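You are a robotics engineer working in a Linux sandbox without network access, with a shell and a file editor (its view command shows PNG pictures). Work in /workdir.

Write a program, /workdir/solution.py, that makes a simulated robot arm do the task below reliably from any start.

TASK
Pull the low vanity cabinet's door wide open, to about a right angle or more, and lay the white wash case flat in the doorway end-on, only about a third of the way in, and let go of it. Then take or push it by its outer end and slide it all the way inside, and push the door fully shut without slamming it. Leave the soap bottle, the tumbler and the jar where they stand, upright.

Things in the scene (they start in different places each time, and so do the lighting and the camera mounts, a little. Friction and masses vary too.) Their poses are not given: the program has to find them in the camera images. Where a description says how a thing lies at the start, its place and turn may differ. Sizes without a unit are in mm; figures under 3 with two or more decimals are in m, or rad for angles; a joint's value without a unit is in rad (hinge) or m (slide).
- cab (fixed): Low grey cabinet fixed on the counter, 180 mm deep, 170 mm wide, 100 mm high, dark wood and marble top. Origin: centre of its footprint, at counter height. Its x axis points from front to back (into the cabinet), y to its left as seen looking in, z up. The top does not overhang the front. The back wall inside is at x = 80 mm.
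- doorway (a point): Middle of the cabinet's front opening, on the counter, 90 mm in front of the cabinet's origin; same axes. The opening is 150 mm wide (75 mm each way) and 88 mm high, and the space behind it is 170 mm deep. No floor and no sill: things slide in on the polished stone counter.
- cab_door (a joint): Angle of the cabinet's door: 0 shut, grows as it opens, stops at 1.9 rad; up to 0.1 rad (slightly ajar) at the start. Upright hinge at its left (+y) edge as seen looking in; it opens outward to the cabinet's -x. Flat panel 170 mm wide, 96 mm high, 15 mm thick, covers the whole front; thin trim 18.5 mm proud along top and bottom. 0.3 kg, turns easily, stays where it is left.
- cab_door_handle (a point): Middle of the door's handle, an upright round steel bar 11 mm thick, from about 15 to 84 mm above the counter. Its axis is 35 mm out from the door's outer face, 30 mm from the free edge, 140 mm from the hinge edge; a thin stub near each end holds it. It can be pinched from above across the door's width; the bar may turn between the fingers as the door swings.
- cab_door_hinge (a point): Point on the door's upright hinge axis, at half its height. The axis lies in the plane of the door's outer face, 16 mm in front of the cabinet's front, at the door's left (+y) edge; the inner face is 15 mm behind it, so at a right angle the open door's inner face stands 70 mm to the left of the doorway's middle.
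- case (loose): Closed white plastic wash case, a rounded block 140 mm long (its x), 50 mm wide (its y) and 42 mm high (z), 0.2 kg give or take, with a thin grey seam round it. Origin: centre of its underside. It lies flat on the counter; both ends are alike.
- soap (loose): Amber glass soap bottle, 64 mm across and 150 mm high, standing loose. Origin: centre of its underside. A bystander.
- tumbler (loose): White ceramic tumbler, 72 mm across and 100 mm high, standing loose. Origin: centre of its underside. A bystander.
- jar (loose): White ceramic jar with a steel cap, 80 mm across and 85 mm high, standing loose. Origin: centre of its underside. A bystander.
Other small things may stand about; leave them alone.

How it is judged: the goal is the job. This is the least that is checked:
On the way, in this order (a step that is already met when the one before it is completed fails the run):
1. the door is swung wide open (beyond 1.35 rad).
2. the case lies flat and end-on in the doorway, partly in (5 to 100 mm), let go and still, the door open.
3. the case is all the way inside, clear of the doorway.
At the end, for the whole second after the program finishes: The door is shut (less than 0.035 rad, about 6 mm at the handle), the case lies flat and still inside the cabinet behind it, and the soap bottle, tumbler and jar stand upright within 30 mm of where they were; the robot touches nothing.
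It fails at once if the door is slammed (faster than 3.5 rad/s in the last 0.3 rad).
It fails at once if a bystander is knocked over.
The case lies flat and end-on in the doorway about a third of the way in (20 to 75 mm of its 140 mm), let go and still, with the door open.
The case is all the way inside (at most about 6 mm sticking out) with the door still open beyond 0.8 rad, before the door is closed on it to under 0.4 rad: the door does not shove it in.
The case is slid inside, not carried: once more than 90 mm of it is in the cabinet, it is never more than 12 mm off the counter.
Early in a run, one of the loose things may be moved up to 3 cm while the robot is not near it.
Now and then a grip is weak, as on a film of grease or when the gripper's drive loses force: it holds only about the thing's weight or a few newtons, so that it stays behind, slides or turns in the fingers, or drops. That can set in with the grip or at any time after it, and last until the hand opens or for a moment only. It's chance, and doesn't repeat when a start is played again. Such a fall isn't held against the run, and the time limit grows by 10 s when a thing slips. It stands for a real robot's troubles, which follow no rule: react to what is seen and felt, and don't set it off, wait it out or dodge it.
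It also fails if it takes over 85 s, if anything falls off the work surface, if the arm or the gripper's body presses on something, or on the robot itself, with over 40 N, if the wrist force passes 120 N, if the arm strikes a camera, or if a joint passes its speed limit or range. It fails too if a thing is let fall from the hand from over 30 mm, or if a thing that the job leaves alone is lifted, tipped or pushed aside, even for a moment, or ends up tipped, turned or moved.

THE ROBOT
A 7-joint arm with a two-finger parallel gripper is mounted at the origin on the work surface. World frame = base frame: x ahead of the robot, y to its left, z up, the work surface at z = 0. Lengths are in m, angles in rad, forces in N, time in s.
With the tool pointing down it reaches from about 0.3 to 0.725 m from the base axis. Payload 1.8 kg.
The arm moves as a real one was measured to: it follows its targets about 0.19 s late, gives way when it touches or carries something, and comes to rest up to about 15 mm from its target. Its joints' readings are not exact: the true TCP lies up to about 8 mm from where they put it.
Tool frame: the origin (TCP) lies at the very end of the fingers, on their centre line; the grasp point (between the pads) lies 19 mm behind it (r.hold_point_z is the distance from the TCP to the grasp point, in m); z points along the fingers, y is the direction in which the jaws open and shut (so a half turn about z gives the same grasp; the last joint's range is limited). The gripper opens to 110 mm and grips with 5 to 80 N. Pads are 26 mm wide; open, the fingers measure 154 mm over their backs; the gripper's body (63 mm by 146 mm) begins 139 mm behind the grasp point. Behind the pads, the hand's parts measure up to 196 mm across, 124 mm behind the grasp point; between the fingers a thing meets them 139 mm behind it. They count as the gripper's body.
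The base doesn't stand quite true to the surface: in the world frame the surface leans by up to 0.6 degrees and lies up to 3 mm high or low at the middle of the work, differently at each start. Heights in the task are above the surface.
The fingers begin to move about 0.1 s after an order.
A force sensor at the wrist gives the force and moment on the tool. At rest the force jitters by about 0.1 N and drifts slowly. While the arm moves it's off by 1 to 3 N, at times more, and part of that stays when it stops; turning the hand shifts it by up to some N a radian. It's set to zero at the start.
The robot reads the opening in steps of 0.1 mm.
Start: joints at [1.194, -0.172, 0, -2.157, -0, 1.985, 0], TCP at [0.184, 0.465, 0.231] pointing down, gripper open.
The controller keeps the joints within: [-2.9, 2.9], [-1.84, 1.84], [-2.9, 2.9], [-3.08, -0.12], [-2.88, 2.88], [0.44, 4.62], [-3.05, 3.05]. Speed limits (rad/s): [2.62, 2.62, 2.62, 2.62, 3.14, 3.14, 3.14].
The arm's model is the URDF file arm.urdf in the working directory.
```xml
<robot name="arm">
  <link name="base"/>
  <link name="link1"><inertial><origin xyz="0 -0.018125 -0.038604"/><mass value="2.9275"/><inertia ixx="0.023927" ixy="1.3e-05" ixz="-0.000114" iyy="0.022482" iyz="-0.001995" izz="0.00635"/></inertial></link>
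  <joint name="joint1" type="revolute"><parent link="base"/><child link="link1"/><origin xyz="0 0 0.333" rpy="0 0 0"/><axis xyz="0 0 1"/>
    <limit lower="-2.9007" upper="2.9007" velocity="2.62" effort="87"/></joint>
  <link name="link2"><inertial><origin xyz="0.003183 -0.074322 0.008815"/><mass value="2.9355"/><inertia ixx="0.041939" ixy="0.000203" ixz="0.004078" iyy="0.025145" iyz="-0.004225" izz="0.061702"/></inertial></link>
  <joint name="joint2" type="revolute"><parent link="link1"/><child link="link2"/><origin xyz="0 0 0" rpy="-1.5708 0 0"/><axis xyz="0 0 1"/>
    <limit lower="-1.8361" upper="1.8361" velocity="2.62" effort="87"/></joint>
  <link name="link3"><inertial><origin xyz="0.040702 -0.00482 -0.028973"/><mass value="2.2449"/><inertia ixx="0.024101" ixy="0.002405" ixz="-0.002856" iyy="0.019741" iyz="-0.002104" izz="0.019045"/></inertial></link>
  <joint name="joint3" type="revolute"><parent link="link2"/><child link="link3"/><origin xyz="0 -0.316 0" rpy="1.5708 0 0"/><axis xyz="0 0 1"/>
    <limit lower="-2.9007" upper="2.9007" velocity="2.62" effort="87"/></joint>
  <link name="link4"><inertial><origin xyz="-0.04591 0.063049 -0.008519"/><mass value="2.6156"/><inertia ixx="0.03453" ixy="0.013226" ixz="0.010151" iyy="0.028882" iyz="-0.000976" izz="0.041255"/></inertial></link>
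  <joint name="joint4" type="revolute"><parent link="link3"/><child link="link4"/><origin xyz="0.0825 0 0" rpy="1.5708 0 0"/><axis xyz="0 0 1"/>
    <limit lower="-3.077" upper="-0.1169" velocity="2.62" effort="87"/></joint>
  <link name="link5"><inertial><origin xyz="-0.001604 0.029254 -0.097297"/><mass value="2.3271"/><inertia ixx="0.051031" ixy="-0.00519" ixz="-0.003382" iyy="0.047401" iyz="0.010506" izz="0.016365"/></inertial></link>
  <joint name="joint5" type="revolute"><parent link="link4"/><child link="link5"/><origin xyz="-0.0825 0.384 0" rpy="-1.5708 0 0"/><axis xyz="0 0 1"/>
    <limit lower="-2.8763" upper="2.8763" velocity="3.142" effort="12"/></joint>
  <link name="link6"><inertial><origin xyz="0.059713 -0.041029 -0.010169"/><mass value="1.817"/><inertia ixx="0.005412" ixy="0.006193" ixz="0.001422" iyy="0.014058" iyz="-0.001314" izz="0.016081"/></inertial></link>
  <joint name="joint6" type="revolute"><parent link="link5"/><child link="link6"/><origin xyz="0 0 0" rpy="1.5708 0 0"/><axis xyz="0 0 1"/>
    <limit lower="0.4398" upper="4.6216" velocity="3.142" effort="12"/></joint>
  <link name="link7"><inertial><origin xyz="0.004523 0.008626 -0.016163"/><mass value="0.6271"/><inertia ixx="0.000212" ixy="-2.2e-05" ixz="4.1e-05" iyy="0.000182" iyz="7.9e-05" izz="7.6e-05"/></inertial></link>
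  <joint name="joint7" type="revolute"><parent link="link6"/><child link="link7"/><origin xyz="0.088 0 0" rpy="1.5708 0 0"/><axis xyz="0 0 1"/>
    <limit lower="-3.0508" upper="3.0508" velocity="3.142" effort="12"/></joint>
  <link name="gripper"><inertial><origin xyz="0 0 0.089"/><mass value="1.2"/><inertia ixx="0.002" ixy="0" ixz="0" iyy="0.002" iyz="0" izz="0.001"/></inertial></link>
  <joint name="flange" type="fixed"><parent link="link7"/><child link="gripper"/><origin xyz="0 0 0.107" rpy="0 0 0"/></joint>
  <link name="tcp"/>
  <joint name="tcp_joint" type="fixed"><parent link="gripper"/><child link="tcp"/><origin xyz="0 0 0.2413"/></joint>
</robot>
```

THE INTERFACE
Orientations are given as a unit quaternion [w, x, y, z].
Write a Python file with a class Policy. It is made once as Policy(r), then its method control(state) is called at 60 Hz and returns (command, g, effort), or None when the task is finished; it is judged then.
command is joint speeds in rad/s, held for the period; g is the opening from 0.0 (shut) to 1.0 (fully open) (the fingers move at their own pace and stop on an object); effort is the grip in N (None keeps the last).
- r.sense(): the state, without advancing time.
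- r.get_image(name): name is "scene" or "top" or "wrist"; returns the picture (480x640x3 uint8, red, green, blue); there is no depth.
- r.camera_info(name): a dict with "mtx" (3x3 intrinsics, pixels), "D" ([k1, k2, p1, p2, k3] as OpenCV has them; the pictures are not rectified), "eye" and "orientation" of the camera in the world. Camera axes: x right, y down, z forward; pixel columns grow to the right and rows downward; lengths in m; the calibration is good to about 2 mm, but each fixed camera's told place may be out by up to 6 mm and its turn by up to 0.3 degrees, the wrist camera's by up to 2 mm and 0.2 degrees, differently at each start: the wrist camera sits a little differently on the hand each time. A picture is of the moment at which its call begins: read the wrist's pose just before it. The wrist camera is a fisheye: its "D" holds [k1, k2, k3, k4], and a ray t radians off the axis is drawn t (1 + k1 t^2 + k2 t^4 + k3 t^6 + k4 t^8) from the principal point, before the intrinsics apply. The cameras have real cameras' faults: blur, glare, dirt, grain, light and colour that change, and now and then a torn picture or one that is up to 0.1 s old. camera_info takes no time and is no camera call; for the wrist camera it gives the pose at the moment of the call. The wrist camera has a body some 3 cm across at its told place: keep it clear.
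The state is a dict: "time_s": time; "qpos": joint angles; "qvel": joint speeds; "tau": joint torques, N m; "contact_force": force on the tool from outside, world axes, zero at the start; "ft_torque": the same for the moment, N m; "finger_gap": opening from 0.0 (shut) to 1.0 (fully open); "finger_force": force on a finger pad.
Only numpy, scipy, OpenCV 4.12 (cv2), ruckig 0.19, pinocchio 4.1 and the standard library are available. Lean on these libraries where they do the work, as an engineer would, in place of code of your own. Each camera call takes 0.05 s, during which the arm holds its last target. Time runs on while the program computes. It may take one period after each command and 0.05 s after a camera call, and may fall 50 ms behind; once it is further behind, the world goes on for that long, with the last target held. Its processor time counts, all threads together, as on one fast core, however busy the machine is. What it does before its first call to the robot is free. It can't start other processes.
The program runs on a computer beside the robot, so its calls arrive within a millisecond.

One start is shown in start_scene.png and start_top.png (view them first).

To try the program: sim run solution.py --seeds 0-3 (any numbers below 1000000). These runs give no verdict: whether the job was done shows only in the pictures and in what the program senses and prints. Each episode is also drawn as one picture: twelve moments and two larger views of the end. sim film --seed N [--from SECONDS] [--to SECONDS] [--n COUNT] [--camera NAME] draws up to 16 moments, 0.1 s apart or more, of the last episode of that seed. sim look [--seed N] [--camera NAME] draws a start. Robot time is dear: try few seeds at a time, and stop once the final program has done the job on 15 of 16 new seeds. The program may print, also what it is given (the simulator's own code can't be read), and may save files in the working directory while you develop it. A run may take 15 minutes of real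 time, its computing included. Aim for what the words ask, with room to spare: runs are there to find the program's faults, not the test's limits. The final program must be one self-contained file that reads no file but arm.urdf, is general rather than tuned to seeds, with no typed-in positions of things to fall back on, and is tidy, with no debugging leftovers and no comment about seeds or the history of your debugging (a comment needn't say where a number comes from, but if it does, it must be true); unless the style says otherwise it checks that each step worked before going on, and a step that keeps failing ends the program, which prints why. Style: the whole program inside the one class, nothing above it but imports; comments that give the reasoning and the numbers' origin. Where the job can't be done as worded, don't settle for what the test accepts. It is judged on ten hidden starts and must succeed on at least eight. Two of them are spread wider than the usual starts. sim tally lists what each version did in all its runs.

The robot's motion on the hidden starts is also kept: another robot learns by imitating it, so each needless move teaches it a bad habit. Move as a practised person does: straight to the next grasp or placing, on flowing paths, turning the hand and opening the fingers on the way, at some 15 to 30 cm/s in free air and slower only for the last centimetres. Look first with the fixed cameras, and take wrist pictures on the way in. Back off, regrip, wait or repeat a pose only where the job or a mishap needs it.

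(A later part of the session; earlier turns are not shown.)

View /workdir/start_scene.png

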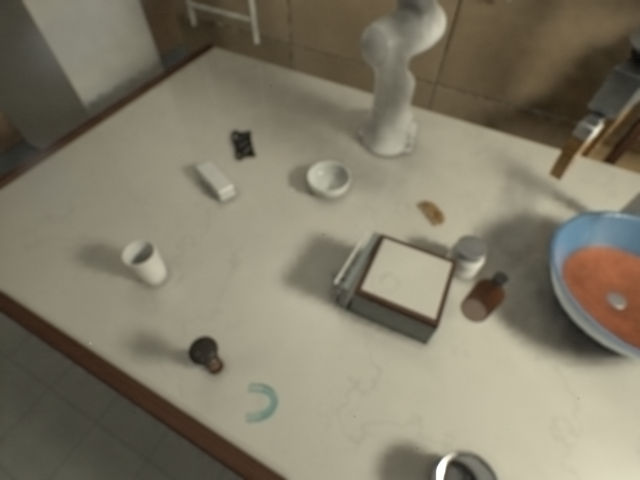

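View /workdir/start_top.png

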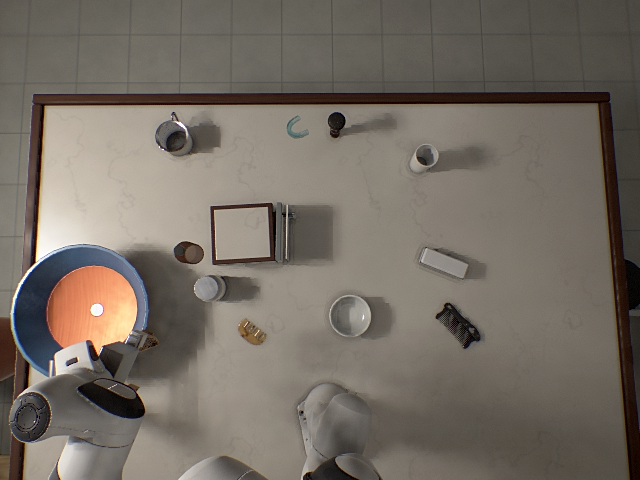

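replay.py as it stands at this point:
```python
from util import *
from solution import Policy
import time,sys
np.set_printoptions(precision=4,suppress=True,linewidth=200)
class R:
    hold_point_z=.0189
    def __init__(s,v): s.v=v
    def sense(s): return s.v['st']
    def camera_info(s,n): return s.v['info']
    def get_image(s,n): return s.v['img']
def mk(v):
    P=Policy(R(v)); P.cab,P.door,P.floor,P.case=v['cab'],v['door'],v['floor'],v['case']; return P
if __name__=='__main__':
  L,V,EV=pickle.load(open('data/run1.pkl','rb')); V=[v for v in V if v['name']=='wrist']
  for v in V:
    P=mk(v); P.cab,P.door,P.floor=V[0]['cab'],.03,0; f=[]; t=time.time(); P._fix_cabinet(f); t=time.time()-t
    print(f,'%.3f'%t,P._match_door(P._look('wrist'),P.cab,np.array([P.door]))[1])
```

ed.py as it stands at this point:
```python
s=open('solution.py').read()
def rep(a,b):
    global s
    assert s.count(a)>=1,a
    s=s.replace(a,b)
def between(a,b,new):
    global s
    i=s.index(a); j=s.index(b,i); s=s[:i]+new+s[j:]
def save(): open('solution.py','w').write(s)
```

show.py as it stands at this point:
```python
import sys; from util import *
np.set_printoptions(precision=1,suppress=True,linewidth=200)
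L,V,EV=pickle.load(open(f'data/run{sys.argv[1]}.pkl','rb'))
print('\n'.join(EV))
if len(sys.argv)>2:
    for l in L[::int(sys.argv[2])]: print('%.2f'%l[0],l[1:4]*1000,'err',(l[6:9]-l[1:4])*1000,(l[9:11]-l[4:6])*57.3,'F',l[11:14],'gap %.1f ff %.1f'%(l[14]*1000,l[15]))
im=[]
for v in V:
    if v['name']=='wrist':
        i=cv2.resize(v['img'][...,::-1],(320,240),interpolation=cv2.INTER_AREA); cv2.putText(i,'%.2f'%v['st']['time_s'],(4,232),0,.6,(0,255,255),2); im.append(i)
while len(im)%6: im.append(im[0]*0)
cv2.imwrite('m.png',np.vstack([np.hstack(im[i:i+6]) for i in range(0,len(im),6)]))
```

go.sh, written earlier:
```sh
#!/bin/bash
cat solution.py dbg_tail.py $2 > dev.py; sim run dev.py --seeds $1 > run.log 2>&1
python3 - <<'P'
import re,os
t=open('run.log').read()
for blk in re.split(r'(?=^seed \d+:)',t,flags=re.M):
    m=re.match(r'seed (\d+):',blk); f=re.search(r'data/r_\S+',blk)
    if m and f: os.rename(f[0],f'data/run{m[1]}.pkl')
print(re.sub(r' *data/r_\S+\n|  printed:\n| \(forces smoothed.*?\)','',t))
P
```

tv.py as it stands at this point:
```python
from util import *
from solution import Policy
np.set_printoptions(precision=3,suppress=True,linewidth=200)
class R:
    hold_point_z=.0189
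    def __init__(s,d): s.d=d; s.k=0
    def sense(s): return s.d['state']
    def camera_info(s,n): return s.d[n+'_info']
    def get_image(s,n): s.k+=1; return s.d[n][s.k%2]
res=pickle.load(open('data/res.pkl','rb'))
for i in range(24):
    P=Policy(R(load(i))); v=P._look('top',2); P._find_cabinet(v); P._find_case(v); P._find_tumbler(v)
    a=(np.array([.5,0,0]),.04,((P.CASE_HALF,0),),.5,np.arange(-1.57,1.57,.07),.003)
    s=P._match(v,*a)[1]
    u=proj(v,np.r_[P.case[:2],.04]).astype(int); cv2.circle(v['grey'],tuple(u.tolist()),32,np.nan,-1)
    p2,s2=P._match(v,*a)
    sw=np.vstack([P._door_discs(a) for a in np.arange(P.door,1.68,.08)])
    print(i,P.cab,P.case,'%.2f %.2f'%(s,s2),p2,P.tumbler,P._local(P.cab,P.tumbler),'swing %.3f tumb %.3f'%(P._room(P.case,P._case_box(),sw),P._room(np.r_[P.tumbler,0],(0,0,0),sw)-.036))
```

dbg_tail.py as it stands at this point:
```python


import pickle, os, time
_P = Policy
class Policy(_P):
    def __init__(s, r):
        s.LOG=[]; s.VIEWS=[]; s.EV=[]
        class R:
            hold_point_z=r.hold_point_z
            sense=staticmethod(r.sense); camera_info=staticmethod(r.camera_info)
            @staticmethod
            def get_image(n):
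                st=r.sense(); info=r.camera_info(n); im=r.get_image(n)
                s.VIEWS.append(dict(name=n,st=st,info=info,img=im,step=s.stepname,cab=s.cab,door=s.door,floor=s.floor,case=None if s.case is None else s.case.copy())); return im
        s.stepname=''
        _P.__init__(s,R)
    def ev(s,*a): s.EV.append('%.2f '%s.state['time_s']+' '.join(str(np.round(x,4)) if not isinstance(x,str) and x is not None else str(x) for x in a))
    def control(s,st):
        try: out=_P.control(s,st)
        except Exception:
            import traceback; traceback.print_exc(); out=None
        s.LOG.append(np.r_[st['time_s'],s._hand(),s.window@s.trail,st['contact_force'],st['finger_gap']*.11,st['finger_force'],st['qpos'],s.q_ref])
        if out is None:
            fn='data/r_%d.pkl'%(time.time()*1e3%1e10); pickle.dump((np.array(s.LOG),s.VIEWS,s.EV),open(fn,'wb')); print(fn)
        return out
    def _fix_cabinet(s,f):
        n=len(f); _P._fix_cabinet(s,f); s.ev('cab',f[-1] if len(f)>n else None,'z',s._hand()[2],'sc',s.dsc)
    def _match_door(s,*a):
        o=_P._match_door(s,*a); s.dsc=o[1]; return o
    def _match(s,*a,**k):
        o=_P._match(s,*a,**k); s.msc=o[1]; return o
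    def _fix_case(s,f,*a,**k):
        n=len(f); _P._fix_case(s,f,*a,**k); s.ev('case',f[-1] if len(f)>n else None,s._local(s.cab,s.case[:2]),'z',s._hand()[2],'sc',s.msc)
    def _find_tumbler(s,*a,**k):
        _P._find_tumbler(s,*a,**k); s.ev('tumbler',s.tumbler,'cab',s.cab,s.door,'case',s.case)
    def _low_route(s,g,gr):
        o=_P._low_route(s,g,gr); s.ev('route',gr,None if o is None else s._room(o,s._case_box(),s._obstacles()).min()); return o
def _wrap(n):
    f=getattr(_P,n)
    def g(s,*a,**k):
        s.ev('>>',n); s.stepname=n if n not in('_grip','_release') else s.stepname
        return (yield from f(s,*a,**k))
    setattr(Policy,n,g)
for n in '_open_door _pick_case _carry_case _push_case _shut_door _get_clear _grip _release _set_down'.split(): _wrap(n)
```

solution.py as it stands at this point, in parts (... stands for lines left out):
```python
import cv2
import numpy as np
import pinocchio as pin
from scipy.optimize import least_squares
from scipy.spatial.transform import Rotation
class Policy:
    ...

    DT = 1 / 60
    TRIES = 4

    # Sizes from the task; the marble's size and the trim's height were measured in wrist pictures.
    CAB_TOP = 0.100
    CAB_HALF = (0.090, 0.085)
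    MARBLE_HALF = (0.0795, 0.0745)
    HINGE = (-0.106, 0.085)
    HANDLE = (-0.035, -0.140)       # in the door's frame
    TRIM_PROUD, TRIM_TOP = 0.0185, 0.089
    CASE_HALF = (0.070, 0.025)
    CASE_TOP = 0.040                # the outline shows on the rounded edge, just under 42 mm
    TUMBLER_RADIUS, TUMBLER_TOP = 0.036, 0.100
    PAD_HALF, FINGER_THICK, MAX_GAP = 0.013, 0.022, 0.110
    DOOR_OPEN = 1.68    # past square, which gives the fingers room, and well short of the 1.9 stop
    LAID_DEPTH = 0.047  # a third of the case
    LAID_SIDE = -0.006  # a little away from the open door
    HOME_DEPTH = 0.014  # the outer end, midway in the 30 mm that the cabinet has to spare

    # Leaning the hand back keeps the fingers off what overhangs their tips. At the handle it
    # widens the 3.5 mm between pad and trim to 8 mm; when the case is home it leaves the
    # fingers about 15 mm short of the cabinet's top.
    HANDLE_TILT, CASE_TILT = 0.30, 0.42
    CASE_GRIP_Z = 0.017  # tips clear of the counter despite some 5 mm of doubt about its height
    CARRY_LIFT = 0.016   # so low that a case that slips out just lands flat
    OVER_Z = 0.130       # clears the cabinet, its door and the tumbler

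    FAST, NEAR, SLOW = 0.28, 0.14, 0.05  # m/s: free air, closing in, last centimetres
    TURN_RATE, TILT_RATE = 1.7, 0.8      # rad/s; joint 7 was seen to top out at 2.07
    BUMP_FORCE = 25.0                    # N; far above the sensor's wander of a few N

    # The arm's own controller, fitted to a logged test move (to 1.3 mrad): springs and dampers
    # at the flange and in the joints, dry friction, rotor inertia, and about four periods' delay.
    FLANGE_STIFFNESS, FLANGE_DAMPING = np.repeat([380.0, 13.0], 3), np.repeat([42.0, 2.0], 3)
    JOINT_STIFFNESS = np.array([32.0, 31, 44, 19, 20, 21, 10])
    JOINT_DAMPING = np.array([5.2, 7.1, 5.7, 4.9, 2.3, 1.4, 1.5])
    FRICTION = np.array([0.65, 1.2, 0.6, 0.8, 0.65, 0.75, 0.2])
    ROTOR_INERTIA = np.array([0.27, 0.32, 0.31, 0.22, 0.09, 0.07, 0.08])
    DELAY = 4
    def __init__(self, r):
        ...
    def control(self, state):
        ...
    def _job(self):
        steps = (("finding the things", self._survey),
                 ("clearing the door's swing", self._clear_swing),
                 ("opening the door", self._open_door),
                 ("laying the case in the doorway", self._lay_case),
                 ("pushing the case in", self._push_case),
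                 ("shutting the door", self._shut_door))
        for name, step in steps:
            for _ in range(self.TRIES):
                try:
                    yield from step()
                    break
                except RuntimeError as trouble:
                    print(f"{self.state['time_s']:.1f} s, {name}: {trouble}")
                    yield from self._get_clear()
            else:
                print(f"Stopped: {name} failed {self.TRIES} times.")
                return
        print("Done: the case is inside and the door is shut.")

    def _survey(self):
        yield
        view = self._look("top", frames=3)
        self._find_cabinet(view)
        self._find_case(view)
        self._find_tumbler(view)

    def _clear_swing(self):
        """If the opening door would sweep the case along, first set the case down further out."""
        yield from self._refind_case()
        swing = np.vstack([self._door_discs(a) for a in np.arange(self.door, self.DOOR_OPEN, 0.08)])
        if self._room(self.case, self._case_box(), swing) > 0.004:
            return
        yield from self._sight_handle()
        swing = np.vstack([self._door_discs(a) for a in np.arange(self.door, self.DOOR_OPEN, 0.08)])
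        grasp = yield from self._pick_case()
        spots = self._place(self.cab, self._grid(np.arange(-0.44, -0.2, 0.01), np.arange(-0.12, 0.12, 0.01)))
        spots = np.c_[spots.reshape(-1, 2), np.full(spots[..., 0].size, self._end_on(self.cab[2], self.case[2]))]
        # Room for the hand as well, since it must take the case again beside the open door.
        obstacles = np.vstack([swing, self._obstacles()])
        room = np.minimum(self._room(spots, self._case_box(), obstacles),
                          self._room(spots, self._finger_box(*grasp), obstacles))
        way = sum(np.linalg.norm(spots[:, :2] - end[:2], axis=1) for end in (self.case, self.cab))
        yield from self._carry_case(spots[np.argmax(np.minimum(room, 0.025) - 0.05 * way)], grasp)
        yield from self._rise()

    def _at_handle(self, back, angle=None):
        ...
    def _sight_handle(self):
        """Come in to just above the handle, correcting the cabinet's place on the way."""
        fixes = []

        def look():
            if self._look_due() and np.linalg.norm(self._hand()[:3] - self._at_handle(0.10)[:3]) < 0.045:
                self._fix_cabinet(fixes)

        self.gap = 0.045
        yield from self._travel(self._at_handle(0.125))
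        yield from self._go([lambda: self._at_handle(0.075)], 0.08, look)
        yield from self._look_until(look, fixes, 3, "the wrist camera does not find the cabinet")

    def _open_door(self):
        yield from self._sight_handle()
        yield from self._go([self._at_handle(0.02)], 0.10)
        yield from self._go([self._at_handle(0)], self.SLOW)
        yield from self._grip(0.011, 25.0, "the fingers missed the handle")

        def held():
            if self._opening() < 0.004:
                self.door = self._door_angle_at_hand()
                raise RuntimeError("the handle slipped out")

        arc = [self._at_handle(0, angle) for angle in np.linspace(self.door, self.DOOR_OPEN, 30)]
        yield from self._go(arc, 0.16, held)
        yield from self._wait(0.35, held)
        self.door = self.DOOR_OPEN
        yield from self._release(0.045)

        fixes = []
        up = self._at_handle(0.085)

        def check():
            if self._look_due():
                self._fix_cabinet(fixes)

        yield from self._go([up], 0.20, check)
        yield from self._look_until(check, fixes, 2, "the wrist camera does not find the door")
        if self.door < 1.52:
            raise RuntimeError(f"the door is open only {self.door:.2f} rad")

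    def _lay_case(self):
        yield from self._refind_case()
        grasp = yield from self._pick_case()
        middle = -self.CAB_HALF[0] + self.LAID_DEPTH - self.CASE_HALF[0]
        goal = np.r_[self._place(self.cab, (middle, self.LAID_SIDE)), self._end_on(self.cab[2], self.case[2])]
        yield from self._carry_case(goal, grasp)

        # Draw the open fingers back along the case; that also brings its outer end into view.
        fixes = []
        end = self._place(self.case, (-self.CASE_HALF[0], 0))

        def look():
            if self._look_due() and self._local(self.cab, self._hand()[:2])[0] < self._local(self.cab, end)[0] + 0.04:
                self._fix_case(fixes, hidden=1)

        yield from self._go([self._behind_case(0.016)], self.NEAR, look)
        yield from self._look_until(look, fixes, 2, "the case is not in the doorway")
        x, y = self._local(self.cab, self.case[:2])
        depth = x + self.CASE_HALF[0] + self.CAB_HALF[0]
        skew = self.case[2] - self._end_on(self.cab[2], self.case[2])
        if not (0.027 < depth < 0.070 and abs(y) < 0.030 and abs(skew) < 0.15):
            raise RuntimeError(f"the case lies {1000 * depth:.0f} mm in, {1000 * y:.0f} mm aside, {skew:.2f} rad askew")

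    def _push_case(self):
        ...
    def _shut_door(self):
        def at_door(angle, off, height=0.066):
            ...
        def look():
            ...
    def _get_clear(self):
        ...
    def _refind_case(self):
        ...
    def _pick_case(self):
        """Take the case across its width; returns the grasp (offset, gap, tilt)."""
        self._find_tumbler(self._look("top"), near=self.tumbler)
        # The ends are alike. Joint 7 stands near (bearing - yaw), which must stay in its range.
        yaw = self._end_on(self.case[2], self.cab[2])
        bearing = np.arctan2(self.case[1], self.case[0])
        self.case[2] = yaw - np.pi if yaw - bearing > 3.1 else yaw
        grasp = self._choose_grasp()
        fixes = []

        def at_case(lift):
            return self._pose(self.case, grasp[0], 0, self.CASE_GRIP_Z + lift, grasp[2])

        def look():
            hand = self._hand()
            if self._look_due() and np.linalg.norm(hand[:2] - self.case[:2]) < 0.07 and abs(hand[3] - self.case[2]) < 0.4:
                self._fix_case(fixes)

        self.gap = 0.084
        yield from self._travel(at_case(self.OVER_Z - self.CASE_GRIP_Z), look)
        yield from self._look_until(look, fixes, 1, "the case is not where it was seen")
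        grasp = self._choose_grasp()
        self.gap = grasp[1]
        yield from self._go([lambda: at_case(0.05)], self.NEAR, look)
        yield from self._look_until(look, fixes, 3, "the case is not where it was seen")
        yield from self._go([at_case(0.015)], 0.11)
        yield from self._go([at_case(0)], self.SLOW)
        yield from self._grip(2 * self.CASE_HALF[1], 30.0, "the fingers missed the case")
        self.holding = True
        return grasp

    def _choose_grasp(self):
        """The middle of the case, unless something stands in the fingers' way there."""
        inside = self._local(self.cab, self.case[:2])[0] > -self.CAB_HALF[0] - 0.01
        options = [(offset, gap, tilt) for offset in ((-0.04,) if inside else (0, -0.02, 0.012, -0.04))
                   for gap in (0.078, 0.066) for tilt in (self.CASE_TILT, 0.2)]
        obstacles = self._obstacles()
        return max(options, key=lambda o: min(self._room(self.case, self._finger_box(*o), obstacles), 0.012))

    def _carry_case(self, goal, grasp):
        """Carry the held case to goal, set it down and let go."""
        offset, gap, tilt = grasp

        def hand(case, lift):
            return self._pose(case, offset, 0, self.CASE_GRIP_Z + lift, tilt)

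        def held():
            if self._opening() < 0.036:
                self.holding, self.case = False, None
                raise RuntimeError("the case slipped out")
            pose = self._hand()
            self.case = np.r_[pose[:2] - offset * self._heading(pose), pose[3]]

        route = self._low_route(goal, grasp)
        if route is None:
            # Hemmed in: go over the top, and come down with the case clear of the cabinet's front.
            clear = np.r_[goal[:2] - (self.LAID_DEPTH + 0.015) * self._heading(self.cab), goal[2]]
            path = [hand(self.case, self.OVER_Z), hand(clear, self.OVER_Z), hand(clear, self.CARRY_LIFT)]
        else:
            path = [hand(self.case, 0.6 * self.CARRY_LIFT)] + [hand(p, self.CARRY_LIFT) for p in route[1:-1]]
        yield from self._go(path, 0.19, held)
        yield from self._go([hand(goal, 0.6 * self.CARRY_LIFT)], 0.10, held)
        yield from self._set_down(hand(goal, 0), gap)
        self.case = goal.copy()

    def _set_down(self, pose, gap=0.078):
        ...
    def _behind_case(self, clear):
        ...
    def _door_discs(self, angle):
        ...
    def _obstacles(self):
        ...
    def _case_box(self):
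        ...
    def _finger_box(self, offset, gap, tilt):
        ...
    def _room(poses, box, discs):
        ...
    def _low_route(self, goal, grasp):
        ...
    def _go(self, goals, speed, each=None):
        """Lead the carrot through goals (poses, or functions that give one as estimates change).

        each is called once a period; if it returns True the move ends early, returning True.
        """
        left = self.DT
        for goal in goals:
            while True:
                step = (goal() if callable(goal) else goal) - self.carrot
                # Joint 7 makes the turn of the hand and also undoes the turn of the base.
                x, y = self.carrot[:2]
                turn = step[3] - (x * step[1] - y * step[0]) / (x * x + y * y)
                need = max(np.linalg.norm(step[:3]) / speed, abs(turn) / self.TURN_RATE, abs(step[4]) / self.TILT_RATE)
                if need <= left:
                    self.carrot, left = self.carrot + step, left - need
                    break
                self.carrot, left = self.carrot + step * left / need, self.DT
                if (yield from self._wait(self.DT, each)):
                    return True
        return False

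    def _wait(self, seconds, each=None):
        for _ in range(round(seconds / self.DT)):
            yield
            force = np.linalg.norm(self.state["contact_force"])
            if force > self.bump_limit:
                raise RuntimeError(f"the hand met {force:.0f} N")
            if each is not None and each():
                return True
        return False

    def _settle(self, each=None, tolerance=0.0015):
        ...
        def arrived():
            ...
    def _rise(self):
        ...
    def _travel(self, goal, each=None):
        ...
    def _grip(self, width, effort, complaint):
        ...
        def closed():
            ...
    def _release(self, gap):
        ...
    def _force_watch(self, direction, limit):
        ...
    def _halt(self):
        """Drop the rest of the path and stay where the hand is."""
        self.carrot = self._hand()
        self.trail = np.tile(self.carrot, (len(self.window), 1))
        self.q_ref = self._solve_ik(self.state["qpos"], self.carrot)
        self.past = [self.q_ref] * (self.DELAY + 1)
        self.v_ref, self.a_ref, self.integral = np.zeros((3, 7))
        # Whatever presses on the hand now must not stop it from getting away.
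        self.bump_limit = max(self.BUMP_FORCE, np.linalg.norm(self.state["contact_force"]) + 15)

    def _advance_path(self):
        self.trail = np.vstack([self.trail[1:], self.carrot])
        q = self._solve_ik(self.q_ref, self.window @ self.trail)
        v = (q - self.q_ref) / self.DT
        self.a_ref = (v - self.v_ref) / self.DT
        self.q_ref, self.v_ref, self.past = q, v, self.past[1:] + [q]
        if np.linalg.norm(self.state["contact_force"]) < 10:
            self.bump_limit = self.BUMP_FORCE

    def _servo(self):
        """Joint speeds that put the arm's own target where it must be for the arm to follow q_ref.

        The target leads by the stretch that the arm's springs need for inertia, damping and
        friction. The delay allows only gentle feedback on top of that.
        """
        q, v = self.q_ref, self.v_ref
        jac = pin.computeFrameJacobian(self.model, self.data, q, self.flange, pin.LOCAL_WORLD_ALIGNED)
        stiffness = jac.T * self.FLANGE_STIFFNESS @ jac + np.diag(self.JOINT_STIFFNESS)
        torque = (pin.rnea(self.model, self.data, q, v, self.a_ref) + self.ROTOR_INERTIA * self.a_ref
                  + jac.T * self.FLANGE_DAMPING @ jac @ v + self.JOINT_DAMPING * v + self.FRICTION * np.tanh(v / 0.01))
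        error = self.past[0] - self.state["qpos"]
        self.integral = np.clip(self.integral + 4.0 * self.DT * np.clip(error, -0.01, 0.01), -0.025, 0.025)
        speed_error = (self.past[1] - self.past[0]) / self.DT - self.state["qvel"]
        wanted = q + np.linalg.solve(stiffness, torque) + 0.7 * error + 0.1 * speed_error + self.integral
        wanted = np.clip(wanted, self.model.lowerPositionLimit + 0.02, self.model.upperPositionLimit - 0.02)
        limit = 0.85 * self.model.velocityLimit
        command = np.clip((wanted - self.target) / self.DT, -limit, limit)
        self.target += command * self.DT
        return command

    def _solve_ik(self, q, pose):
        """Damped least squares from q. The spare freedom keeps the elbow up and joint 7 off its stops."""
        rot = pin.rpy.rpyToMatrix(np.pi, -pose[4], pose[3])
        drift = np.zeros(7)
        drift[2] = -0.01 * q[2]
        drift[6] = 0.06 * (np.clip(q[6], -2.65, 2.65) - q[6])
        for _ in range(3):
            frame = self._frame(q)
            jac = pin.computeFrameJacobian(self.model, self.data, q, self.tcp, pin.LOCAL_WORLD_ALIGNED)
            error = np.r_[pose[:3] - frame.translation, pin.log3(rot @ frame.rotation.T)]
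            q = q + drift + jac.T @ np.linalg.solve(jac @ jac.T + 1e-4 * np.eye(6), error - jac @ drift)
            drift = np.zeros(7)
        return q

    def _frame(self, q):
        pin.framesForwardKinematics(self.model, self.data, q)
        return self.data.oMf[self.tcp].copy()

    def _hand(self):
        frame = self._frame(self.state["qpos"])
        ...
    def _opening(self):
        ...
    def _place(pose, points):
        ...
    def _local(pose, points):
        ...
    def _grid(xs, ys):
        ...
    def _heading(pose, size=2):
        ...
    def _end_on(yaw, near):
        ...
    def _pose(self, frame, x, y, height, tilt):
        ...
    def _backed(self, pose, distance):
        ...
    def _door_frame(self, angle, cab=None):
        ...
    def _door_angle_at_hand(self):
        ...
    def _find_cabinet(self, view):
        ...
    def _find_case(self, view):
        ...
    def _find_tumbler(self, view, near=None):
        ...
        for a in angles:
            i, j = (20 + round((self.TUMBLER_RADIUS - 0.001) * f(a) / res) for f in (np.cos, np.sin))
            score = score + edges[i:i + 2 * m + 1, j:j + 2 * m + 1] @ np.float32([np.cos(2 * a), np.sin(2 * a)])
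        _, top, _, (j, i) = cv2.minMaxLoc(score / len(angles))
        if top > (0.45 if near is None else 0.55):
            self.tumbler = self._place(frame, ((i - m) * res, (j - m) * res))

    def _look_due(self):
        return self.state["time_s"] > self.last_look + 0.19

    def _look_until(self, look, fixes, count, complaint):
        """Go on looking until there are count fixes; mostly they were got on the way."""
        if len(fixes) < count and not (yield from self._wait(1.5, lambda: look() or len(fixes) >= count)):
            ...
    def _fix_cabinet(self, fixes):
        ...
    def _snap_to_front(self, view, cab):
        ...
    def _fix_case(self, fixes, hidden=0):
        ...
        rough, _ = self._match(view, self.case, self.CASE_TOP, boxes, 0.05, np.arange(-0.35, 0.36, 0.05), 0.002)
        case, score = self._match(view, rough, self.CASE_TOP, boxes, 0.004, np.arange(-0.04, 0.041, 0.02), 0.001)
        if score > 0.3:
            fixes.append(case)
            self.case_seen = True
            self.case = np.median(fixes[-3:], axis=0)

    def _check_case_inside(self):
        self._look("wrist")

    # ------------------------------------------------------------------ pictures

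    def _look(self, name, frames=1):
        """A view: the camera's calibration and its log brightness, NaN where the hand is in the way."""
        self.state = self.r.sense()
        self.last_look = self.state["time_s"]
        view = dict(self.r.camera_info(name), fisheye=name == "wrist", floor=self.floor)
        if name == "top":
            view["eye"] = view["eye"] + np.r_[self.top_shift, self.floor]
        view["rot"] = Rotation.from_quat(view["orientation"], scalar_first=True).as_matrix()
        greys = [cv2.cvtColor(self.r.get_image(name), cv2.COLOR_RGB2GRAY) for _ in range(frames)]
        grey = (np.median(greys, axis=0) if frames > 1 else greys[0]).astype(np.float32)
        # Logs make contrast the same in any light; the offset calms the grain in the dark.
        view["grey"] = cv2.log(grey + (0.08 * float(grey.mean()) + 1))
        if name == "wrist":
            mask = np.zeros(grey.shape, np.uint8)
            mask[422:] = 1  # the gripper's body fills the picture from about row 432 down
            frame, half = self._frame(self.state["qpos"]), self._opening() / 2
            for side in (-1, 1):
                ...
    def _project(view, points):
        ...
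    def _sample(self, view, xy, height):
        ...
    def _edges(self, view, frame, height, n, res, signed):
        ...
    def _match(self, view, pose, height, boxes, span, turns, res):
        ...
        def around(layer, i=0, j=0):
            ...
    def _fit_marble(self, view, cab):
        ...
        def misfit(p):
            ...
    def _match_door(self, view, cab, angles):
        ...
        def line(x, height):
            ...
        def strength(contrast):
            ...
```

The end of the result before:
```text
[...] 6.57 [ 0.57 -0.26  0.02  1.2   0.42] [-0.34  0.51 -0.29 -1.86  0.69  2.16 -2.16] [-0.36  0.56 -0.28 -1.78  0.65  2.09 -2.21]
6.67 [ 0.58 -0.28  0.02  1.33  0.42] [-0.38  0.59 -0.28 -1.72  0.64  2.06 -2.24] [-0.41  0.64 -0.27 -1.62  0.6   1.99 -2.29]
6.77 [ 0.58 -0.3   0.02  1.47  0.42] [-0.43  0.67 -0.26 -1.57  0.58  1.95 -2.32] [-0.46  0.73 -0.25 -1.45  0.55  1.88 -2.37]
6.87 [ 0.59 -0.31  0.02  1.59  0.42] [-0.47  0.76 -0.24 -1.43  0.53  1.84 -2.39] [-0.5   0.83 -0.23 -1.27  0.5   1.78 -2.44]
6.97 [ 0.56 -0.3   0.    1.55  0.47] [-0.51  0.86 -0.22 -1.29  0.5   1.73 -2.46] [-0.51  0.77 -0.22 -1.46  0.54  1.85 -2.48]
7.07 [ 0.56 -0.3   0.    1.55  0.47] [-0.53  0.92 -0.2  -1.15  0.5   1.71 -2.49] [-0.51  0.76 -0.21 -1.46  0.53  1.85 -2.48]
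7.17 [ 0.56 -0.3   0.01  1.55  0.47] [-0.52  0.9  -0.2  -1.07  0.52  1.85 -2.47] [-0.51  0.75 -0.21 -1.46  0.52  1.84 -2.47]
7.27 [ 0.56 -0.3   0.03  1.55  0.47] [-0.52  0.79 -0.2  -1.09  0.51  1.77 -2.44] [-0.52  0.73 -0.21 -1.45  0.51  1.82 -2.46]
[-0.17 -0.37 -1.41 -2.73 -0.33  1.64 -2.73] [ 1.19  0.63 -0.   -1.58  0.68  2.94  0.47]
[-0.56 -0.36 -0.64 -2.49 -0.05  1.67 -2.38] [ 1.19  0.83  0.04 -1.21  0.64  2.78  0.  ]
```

```bash
cd /workdir; cat > chk.py <<'E'
from replay import *
from scipy.signal import find_peaks
log,sh=pickle.load(open('data/ex.pkl','rb'))
for k in (3,4,5,6):
    v=dict(st=sh[k]['st'],info=sh[k]['wrist_info'],img=sh[k]['wrist'],cab=np.array([.666,.1876,1.437]),door=0,floor=-.002,case=np.array([.524,-.185,1.82]))
    P=mk(v); f=[]; P._fix_case(f); print(f)
for s in (0,1):
  L,V,EV=pickle.load(open(f'data/run{s}.pkl','rb'))
  for v in [v for v in V if v['name']=='top'][2:4]:
    P=mk(dict(v,cab=V[-1]['cab'],floor=0)); w=P._look('top'); print('top',v['st']['time_s'],P._match(w,V[4]['case'],.04,((P.CASE_HALF,0),),.05,np.arange(-.3,.3,.03),.002))
L,V,EV=pickle.load(open('data/run0.pkl','rb'))
for v in V[-4:]:
    P=mk(v); P.door=0; P._fix_cabinet([]); w=P._look('wrist'); xs=np.arange(-.16,-.06,.00025)
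    for h in (.1,.089):
      for yy in(-.03,.06):
        p=np.exp(P._sample(w,P._place(P.cab,P._grid(xs,np.linspace(-.01,.01,10)+yy)),h)).mean(1); g=np.gradient(cv2.GaussianBlur(p[:,None],(1,0),sigmaX=.1,sigmaY=2)[:,0]); i,_=find_peaks(abs(g),height=1.5)
        print(h,yy,[(round(xs[k]*1000,1).item(),int(g[k])) for k in i])
E
python3 chk.py
```

```text
[array([ 0.5299, -0.2124,  1.84  ])]
[array([ 0.5294, -0.2104,  1.84  ])]
[array([ 0.5309, -0.2121,  1.84  ])]
[array([ 0.5313, -0.2121,  1.85  ])]
top 0.1167 (array([ 0.5256, -0.1843, -1.32  ]), 0.9269845485687256)
top 7.45 (array([ 0.5278, -0.2025, -1.35  ]), 0.7701613306999207)
top 0.1167 (array([ 0.5027, -0.3249,  1.09  ]), 0.7603796124458313)
top 7.525 (array([ 0.5259, -0.3325,  1.09  ]), 0.45298078656196594)
0.1 -0.03 [(-141.2, -2), (-138.0, 3), (-134.0, -5), (-129.2, 11), (-124.0, -11), (-109.2, -4), (-107.0, 4), (-94.2, -9), (-90.7, 3), (-79.5, 12)]
0.1 0.06 [(-127.2, 4), (-123.7, -6), (-116.7, -1), (-109.2, -3), (-107.2, 3), (-96.2, 3), (-94.0, -15), (-91.0, 4), (-79.5, 12)]
0.089 -0.03 [(-140.2, -2), (-137.0, 3), (-132.7, -5), (-127.7, 10), (-122.0, -11), (-106.7, -4), (-104.5, 4), (-91.0, -8), (-87.2, 3), (-75.5, 11)]
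0.089 0.06 [(-125.7, 4), (-122.0, -7), (-106.5, -3), (-104.5, 4), (-93.0, 4), (-90.7, -15), (-87.5, 4), (-75.5, 12)]
0.1 -0.03 [(-141.5, -2), (-138.5, 3), (-134.2, -4), (-129.2, 10), (-123.7, -11), (-109.2, -2), (-107.2, 4), (-94.0, -9), (-90.7, 3), (-79.5, 11)]
0.1 0.06 [(-129.5, -2), (-127.5, 4), (-123.5, -5), (-109.0, -2), (-107.2, 3), (-96.2, 1), (-94.0, -12), (-91.0, 4), (-79.5, 12)]
0.089 -0.03 [(-140.2, -2), (-137.5, 3), (-133.0, -4), (-127.7, 9), (-122.0, -10), (-106.7, -2), (-104.5, 4), (-91.0, -8), (-87.5, 3), (-75.7, 11)]
0.089 0.06 [(-125.7, 5), (-121.7, -6), (-106.5, -2), (-104.7, 3), (-93.2, 2), (-91.0, -13), (-87.7, 4), (-75.7, 12)]
0.1 -0.03 [(-137.7, 4), (-133.5, -5), (-129.2, 11), (-124.0, -11), (-121.2, 1), (-109.2, -3), (-107.2, 3), (-94.2, -9), (-90.7, 3), (-79.5, 12)]
0.1 0.06 [(-129.2, -2), (-127.2, 4), (-123.5, -4), (-116.5, -1), (-109.2, -2), (-107.2, 3), (-96.2, 2), (-94.0, -13), (-91.2, 4), (-79.5, 12)]
0.089 -0.03 [(-136.7, 4), (-132.2, -4), (-127.7, 11), (-122.2, -11), (-119.2, 1), (-106.7, -3), (-104.7, 3), (-91.0, -8), (-87.5, 3), (-75.5, 12)]
0.089 0.06 [(-127.7, -1), (-125.7, 4), (-121.7, -6), (-114.7, -1), (-106.7, -2), (-104.7, 3), (-93.2, 2), (-91.0, -13), (-88.0, 3), (-75.7, 11)]
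0.1 -0.03 [(-141.0, -2), (-138.0, 3), (-133.5, -5), (-129.2, 11), (-123.7, -10), (-109.2, -2), (-107.0, 3), (-94.0, -8), (-90.7, 3), (-79.5, 12)]
0.1 0.06 [(-129.2, -1), (-127.2, 4), (-123.5, -5), (-109.2, -2), (-107.2, 3), (-96.2, 3), (-94.0, -14), (-91.2, 3), (-79.5, 11)]
0.089 -0.03 [(-140.0, -2), (-137.0, 3), (-132.2, -5), (-127.7, 11), (-122.0, -10), (-106.7, -2), (-104.5, 3), (-91.0, -8), (-87.5, 3), (-75.7, 11)]
0.089 0.06 [(-125.7, 4), (-121.7, -6), (-106.7, -2), (-104.7, 3), (-93.2, 3), (-91.0, -14), (-88.0, 3), (-76.0, 11)]
```

```bash
cd /workdir; python3 - <<'E'
from ed import *
rep("(0.0795, 0.0745)","(0.078, 0.0745)")
between("    TURN_RATE, TILT_RATE","    BUMP_FORCE",'''    # The arm's target was seen to move at 2.07 rad/s at most; the path leaves room for its lead.
    TARGET_SPEED = 2.0
    JOINT_PACE = np.array([1.1, 1.1, 1.1, 1.1, 1.3, 1.3, 1.55])
''')
rep("    HANDLE_TILT, CASE_TILT = 0.30, 0.42","    HANDLE_TILT, PUSH_TILT = 0.30, 0.42")
rep("(self.CASE_TILT, 0.2)","(0.2, 0.0)")
rep("CASE_TILT","PUSH_TILT")
between("                # Joint 7 makes","                if need <= left",'''                need = max(np.linalg.norm(step[:3]) / speed, np.abs(self._joint_step(step) / self.JOINT_PACE).max())
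''')
rep("    def _wait(self",'''    def _joint_step(self, step):
        """To first order, the change of the joints that a step of the carrot takes."""
        turn = step[3] * np.array([0, 0, 1]) + step[4] * np.cross(self._heading(self.carrot, 3), [0, 0, 1])
        return self._jacobian(self.q_carrot)[1] @ np.r_[step[:3], turn]

    def _wait(self''')
rep('''        self.q_ref = self._solve_ik(self.state["qpos"], self.carrot)''','''        self.q_ref = self.q_carrot = self._solve_ik(self.state["qpos"], self.carrot)''')
rep('''        q = self._solve_ik(self.q_ref, self.window''','''        self.q_carrot = self._solve_ik(self.q_carrot, self.carrot)
        q = self._solve_ik(self.q_ref, self.window''')
between("        limit = 0.85","        self.target +=",'''        # Joints 1 to 6 slow down together, which keeps the fingertips on their line.
        command = (wanted - self.target) / self.DT
        command[:6] /= max(1, np.abs(command[:6]).max() / self.TARGET_SPEED)
        command[6] = np.clip(command[6], -self.TARGET_SPEED, self.TARGET_SPEED)
''')
between("    def _solve_ik","    def _frame",'''    def _jacobian(self, q):
        """The TCP's Jacobian and its damped inverse, which is reluctant to swing the elbow (joint 3)."""
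        jac = pin.computeFrameJacobian(self.model, self.data, q, self.tcp, pin.LOCAL_WORLD_ALIGNED)
        weighted = jac.T * np.array([1, 1, 0.05, 1, 1, 1, 1])[:, None]
        return jac, weighted @ np.linalg.inv(jac @ weighted + 1e-4 * np.eye(6))

    def _solve_ik(self, q, pose):
        """Newton steps from q; the spare freedom brings the elbow back up."""
        rot = pin.rpy.rpyToMatrix(np.pi, -pose[4], pose[3])
        for _ in range(3):
            frame = self._frame(q)
            jac, inverse = self._jacobian(q)
            drift = np.array([0, 0, -0.004 * q[2], 0, 0, 0, 0])
            q = q + drift + inverse @ (np.r_[pose[:3] - frame.translation, pin.log3(rot @ frame.rotation.T)] - jac @ drift)
        return q

    def _reachable(self, pose):
        """Whether the hand gets to pose with joint 7 off its stop and the elbow short of straight."""
        q = self.q_carrot
        for between in np.linspace(self.carrot, pose, 12):
            q = self._solve_ik(q, between)
        return abs(q[6]) < 2.97 and q[3] < -0.7

''')
# job structure
rep('''                 ("clearing the door's swing", self._clear_swing),
''','')
rep('''            for _ in range(self.TRIES):
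                try:
                    yield from step()
''','''            for attempt in range(self.TRIES):
                try:
                    if attempt:
                        yield from self._get_clear()
                    yield from step()
''')
rep('''                    yield from self._get_clear()
            else:''','''            else:''')
between("    def _clear_swing","        grasp = yield from self._pick_case()\n        spots",'''    def _clear_swing(self, swing):
        """The opening door would sweep the case along, so first set the case down further out."""
''')
rep('''        yield from self._sight_handle()
        yield from self._go([self._at_handle(0.02)]''','''        yield from self._refind_case()
        yield from self._sight_handle()
        self._update_loose_things()
        swing = np.vstack([self._door_discs(a) for a in np.linspace(self.door, self.DOOR_OPEN, 24)])
        if self.tumbler is not None and self._room(np.r_[self.tumbler, 0], (0, 0, 0), swing) < self.TUMBLER_RADIUS - 0.01:
            raise RuntimeError("the tumbler stands in the door's swing")
        if self._room(self.case, self._case_box(), swing) < 0.004:
            yield from self._clear_swing(swing)
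            yield from self._sight_handle()
        yield from self._go([self._at_handle(0.02)]''')
rep("        yield from self._travel(self._at_handle(0.125))","        yield from self._travel(self._at_handle(0.125 if self.carrot[2] > 0.2 else 0.10))")
between('        self._find_tumbler(self._look("top"), near','        fixes = []','''        grasp = self._choose_grasp()
''')
rep('''        yield from self._refind_case()
        grasp = yield from self._pick_case()
        middle''','''        yield from self._refind_case()
        self._update_loose_things()
        grasp = yield from self._pick_case()
        middle''')
between("    def _choose_grasp","    def _carry_case",'''    def _choose_grasp(self):
        """The middle of the case, the hand facing the cabinet, unless room or reach forbid it."""
        inside = self._local(self.cab, self.case[:2])[0] > -self.CAB_HALF[0] - 0.01
        options = [(offset, gap, tilt) for offset in ((-0.045,) if inside else (0, -0.02, 0.012, -0.045))
                   for gap in (0.078, 0.066) for tilt in (0.2, 0.0)]
        obstacles = self._obstacles()
        yaw = self._end_on(self.case[2], self.cab[2])
        for case in (np.r_[self.case[:2], yaw], np.r_[self.case[:2], yaw - np.pi]):  # the ends are alike
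            room = {grasp: min(self._room(case, self._finger_box(*grasp), obstacles), 0.012) for grasp in options}
            for grasp in sorted(options, key=room.get, reverse=True):
                if room[grasp] > -0.004 and self._reachable(self._pose(case, grasp[0], 0, self.OVER_Z, grasp[2])):
                    self.case = case
                    return grasp
        raise RuntimeError("there is no room or reach to take the case")

''')
rep('''    def _look_due(self):''','''    def _update_loose_things(self):
        """Loose things may have been moved by up to 3 cm; what the arm hides keeps its old place."""
        view = self._look("top")
        self._find_tumbler(view, near=self.tumbler)
        case, score = self._match(view, self.case, self.CASE_TOP, ((self.CASE_HALF, 0),), 0.04, np.arange(-0.2, 0.21, 0.05), 0.002)
        if score > 0.55 and not self.case_seen:
            self.case = case

    def _look_due(self):''')
between("    def _check_case_inside","    # ------------------------------------------------------------------ pictures",'''    def _check_case_inside(self):
        """Find the seam on the case's outer end: a cross line that is no wider than the case.

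        The end's lower edge may be taken for it, which reads up to 8 mm too far out.
        """
        frame, n = np.r_[self._place(self.cab, (-0.125, 0)), self.cab[2]], 85
        across = self._edges(self._look("wrist"), frame, 0.021, n, 0.001, signed=False)[..., 0]
        line, beside = cv2.blur(across, (37, 3)), np.maximum(cv2.blur(across, (17, 3)), 0)
        score = line[:, n - 30:n + 31] - np.maximum(beside[:, n - 72:n - 11], beside[:, n + 12:n + 73])
        _, top, _, (j, i) = cv2.minMaxLoc(score)
        end = np.array([-0.125 + 0.001 * (i - n), 0.001 * (j - 30)])
        self.dbg=(top,end)
        if top > 0.6 and end[0] < -self.CAB_HALF[0] - 0.004:
            self.case = np.r_[self._place(self.cab, end + [self.CASE_HALF[0], 0]), self.cab[2]]
            raise RuntimeError(f"the case still sticks out about {1000 * (-self.CAB_HALF[0] - end[0]):.0f} mm")

''')
save()
E
cat >> dbg_tail.py <<'E'
def _cci(s):
    try: _P._check_case_inside(s)
    finally: s.ev('inside',*s.dbg)
Policy._check_case_inside=_cci
def _ult(s):
    _P._update_loose_things(s); s.ev('topcase',s.case,s.msc)
Policy._update_loose_things=_ult
E
sed -i 's/str(np.round(x,4))/np.array2string(np.round(x,4),suppress_small=True)/' dbg_tail.py
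cat > reach.py <<'E'
from replay import *
res=pickle.load(open('data/res.pkl','rb'))
P=Policy(None); P.state=dict(qpos=np.array([0,.3,0,-2.,0,2.3,-1.]),contact_force=np.zeros(3)); P._halt()
for x,y in((.4,-.2),(.4,-.38),(.5,-.3),(.6,-.2),(.62,-.36),(.66,-.42)):
  for tilt in(.2,0):
    o=[]
    for yaw in(.5,1,1.57,2,2.3,2.6):
        q=P.q_carrot
        for b in np.linspace(P.carrot,[x,y,.13,yaw,tilt],12): q=P._solve_ik(q,b)
        o.append('%5.2f/%5.2f'%(q[3],q[6]))
    print(x,y,tilt,*o)
E
python3 reach.py; sim film --seed 1 --from 0.5 --to 8 --n 16 --camera top
```

```text
0.4 -0.2 0.2 -2.60/-1.23 -2.49/-1.75 -2.36/-2.26 -2.29/-2.61 -2.26/-2.85 -2.24/-3.08
0.4 -0.2 0 -2.48/-0.96 -2.48/-1.46 -2.48/-2.03 -2.48/-2.46 -2.48/-2.76 -2.48/-3.06
0.4 -0.38 0.2 -2.20/-1.52 -2.07/-1.99 -1.93/-2.48 -1.86/-2.83 -1.85/-3.08 -1.85/-3.32
0.4 -0.38 0 -2.13/-1.26 -2.13/-1.76 -2.13/-2.33 -2.13/-2.76 -2.13/-3.06 -2.13/-3.36
0.5 -0.3 0.2 -2.14/-1.28 -2.01/-1.78 -1.85/-2.28 -1.76/-2.64 -1.72/-2.89 -1.71/-3.14
0.5 -0.3 0 -2.02/-1.04 -2.02/-1.54 -2.02/-2.11 -2.02/-2.54 -2.02/-2.84 -2.02/-3.14
0.6 -0.2 0.2 -2.01/-1.03 -1.88/-1.55 -1.70/-2.07 -1.57/-2.44 -1.50/-2.70 -1.46/-2.95
0.6 -0.2 0 -1.82/-0.83 -1.82/-1.32 -1.82/-1.89 -1.82/-2.32 -1.82/-2.62 -1.82/-2.92
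0.62 -0.36 0.2 -1.58/-1.21 -1.39/-1.70 -1.11/-2.21 -0.87/-2.59 -0.72/-2.85 -0.64/-3.13
0.62 -0.36 0 -1.39/-1.03 -1.39/-1.53 -1.39/-2.10 -1.39/-2.53 -1.39/-2.83 -1.39/-3.12
0.66 -0.42 0.2 -1.16/-1.22 -0.77/-1.68  0.10/-2.16 -0.32/-2.60 -0.44/-2.88 -1.00/-3.16
0.66 -0.42 0 -0.80/-1.07 -0.80/-1.57 -0.80/-2.14 -0.80/-2.57 -0.80/-2.87 -0.80/-3.16
picture: /workdir/pics/part_1_1.png
```

View /workdir/pics/part_1_1.png

```bash
cd /workdir; ./go.sh 22-22; python3 show.py 22;./go.sh 11-11; python3 show.py 11
```

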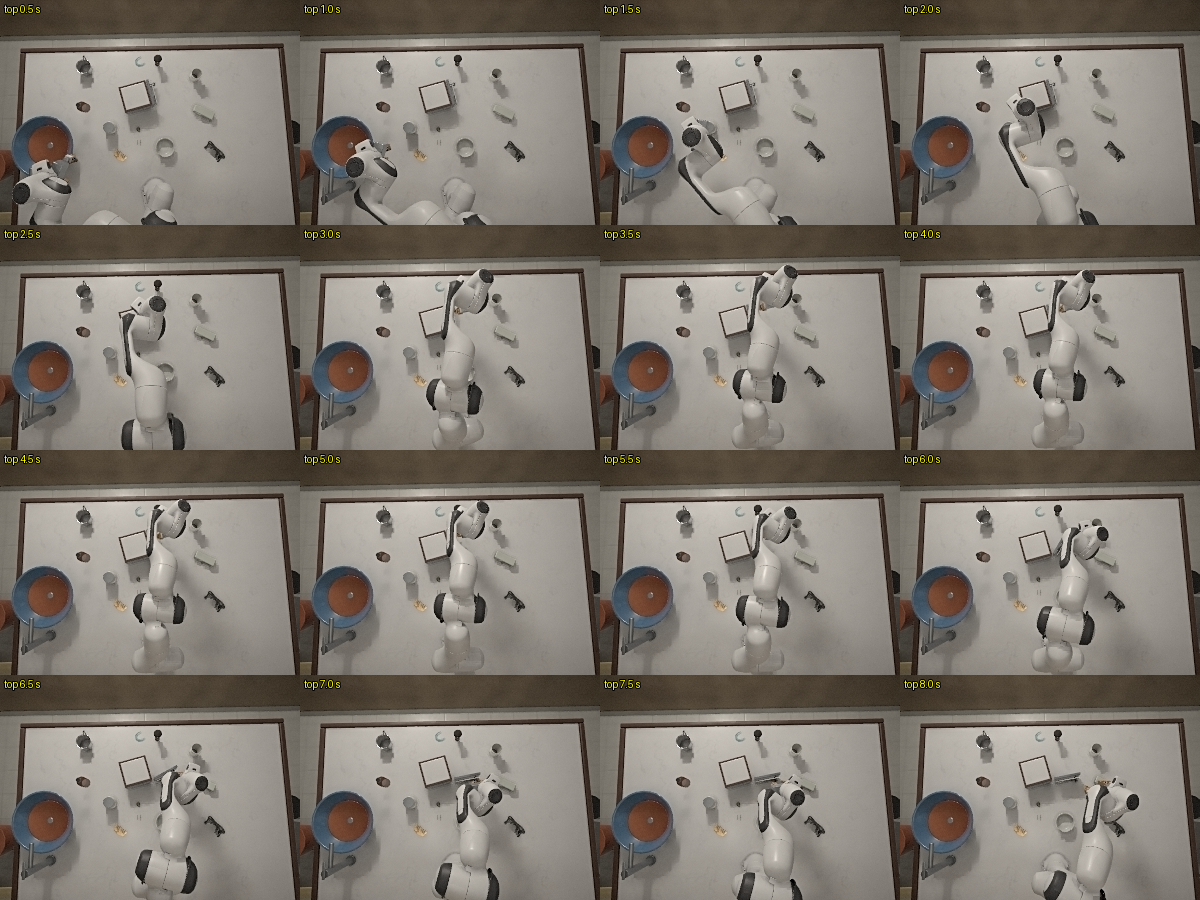

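```text
seed 22: ran (27.53 s, 0.23 s of it while the program computed)
  peaks: {'wrist_N': 7.4, 'joint_speed': 0.56}
    Done: the case is inside and the door is shut.
seed 22 drawn, picture: /workdir/pics/film_30_22.png
1 run

0.02 tumbler [ 0.7125 -0.2845] cab [0.585  0.0547 1.6908] 0.05 case [ 0.5324 -0.1923  0.79  ]
0.02 >> _open_door
3.22 cab [ 0.5864  0.0487  1.7177 -0.0084  0.04  ] z 0.1752 sc 1.7374
3.42 cab [ 0.5842  0.0495  1.7205 -0.0096  0.05  ] z 0.1673 sc 2.819
3.62 cab [ 0.584   0.0496  1.7197 -0.01    0.05  ] z 0.1532 sc 2.8674
3.82 cab [ 0.5839  0.0498  1.7215 -0.0094  0.055 ] z 0.1356 sc 2.8178
3.87 tumbler [ 0.7116 -0.2896] cab [0.584  0.0496 1.7205] 0.05 case [ 0.5314 -0.1974  0.79  ]
3.87 topcase [ 0.5314 -0.1974  0.79  ] 0.3354
3.87 >> _pick_case
4.52 case [ 0.5612 -0.212   0.84  ] [-0.2553  0.0616] z 0.1172 sc 0.6461
4.72 case [ 0.5583 -0.2108  0.84  ] [-0.2545  0.0629] z 0.118 sc 0.7987
4.92 case [ 0.5555 -0.2102  0.82  ] [-0.2536  0.0643] z 0.1067 sc 0.748
5.62 >> _grip
6.15 >> _carry_case
6.15 route [0.    0.078 0.2  ] 0.0578
6.92 >> _set_down
7.43 >> _release
9.10 cab None z 0.1348 sc 2.8178
9.30 cab [ 0.5837  0.05    1.722  -0.009   0.055 ] z 0.1345 sc 2.7117
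9.50 cab [ 0.5833  0.0503  1.7227 -0.0091  0.055 ] z 0.1185 sc 2.7522
9.70 cab [ 0.5833  0.0499  1.7231 -0.0086  0.055 ] z 0.1138 sc 2.8305
10.62 >> _grip
12.98 >> _release
13.20 cab [ 0.5833  0.05    1.7227 -0.009   1.645 ] z 0.043 sc 1.7823
13.40 cab [ 0.5833  0.05    1.7227 -0.009   1.65  ] z 0.0414 sc 1.9174
13.60 cab [ 0.5833  0.05    1.7227 -0.009   1.6525] z 0.0655 sc 2.0384
13.65 tumbler [ 0.7076 -0.2902] cab [0.5833 0.05   1.7227] 1.65 case [ 0.5913 -0.3336  1.7205]
13.65 topcase [ 0.5913 -0.3336  1.7205] 0.9273
13.65 >> _pick_case
14.80 case [ 0.5921 -0.3324  1.7005] [-0.3793  0.0492] z 0.1229 sc 0.5041
15.00 case [ 0.5922 -0.3334  1.7005] [-0.3798  0.0492] z 0.1208 sc 0.9018
15.20 case [ 0.5912 -0.3331  1.7005] [-0.38    0.0493] z 0.1071 sc 0.8932
15.88 >> _grip
16.40 >> _carry_case
16.40 route [0.    0.078 0.2  ] 0.0255
17.98 >> _set_down
18.52 >> _release
19.17 case [ 0.6053 -0.065   1.7327] [-0.117  -0.0044] z 0.0058 sc 0.4338
19.37 case [ 0.6042 -0.0642  1.7327] [-0.1165 -0.0039] z 0.0066 sc 0.4479
19.42 >> _push_case
22.08 inside 0.9557 [-0.074 -0.001]
22.08 >> _shut_door
25.93 cab [ 0.5839  0.051   1.7258 -0.0053  0.01  ] z 0.0858 sc 2.7693
26.13 cab [ 0.584   0.0506  1.7244 -0.0061  0.005 ] z 0.1136 sc 2.7811
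seed 11: ran (15.24 s, 0.24 s of it while the program computed)
  peaks: {'wrist_N': 29.56, 'joint_speed': 0.52}
    5.9 s, opening the door: the hand met 26 N
    10.1 s, opening the door: the wrist camera does not find the cabinet
    12.0 s, opening the door: the wrist camera does not find the cabinet
    13.9 s, opening the door: the wrist camera does not find the cabinet
    Stopped: opening the door failed 4 times.
seed 11 drawn, picture: /workdir/pics/film_31_11.png
1 run

0.02 tumbler [ 0.6705 -0.3215] cab [0.485  0.2736 1.4108] 0. case [ 0.4814 -0.2984 -0.94  ]
0.02 >> _open_door
2.31 cab [ 0.4967  0.2693  1.4326 -0.0067  0.01  ] z 0.1767 sc 1.8677
2.51 cab [ 0.4937  0.2708  1.4412 -0.0114  0.015 ] z 0.1667 sc 2.453
2.71 cab [ 0.4934  0.271   1.4421 -0.0119  0.02  ] z 0.1532 sc 2.5001
2.91 cab [ 0.4926  0.2713  1.4441 -0.0118  0.02  ] z 0.1361 sc 2.5392
2.96 tumbler [ 0.6789 -0.3241] cab [0.4934 0.271  1.4421] 0.02 case [ 0.4898 -0.301  -0.94  ]
2.96 topcase [ 0.4898 -0.301  -0.94  ] 0.7864
3.86 >> _grip
5.94 >> _get_clear
5.94 >> _release
7.38 >> _open_door
8.36 cab None z 0.1315 sc 0.6225
8.56 cab None z 0.1338 sc 0.5178
8.76 cab None z 0.1256 sc 0.5312
8.96 cab None z 0.1119 sc 0.6282
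9.16 cab None z 0.1113 sc 0.5842
9.36 cab None z 0.1113 sc 0.5964
9.56 cab None z 0.1113 sc 0.5893
9.76 cab None z 0.1116 sc 0.5705
9.96 cab None z 0.1118 sc 0.5772
10.14 >> _get_clear
10.16 >> _open_door
10.26 cab None z 0.112 sc 0.5796
10.46 cab None z 0.1191 sc 0.5633
10.66 cab None z 0.1278 sc 0.5478
10.86 cab None z 0.1077 sc 0.6196
11.06 cab None z 0.1099 sc 0.6046
11.26 cab None z 0.1101 sc 0.6264
11.46 cab None z 0.1111 sc 0.5989
11.66 cab None z 0.1116 sc 0.6068
11.86 cab None z 0.1119 sc 0.5853
12.04 >> _get_clear
12.06 >> _open_door
12.16 cab None z 0.112 sc 0.5914
12.36 cab None z 0.1188 sc 0.5808
12.56 cab None z 0.128 sc 0.5515
12.76 cab None z 0.1077 sc 0.6177
12.96 cab None z 0.1099 sc 0.6184
13.16 cab None z 0.1102 sc 0.6123
13.36 cab None z 0.111 sc 0.6051
13.56 cab None z 0.1115 sc 0.6132
13.76 cab None z 0.1118 sc 0.5885
```

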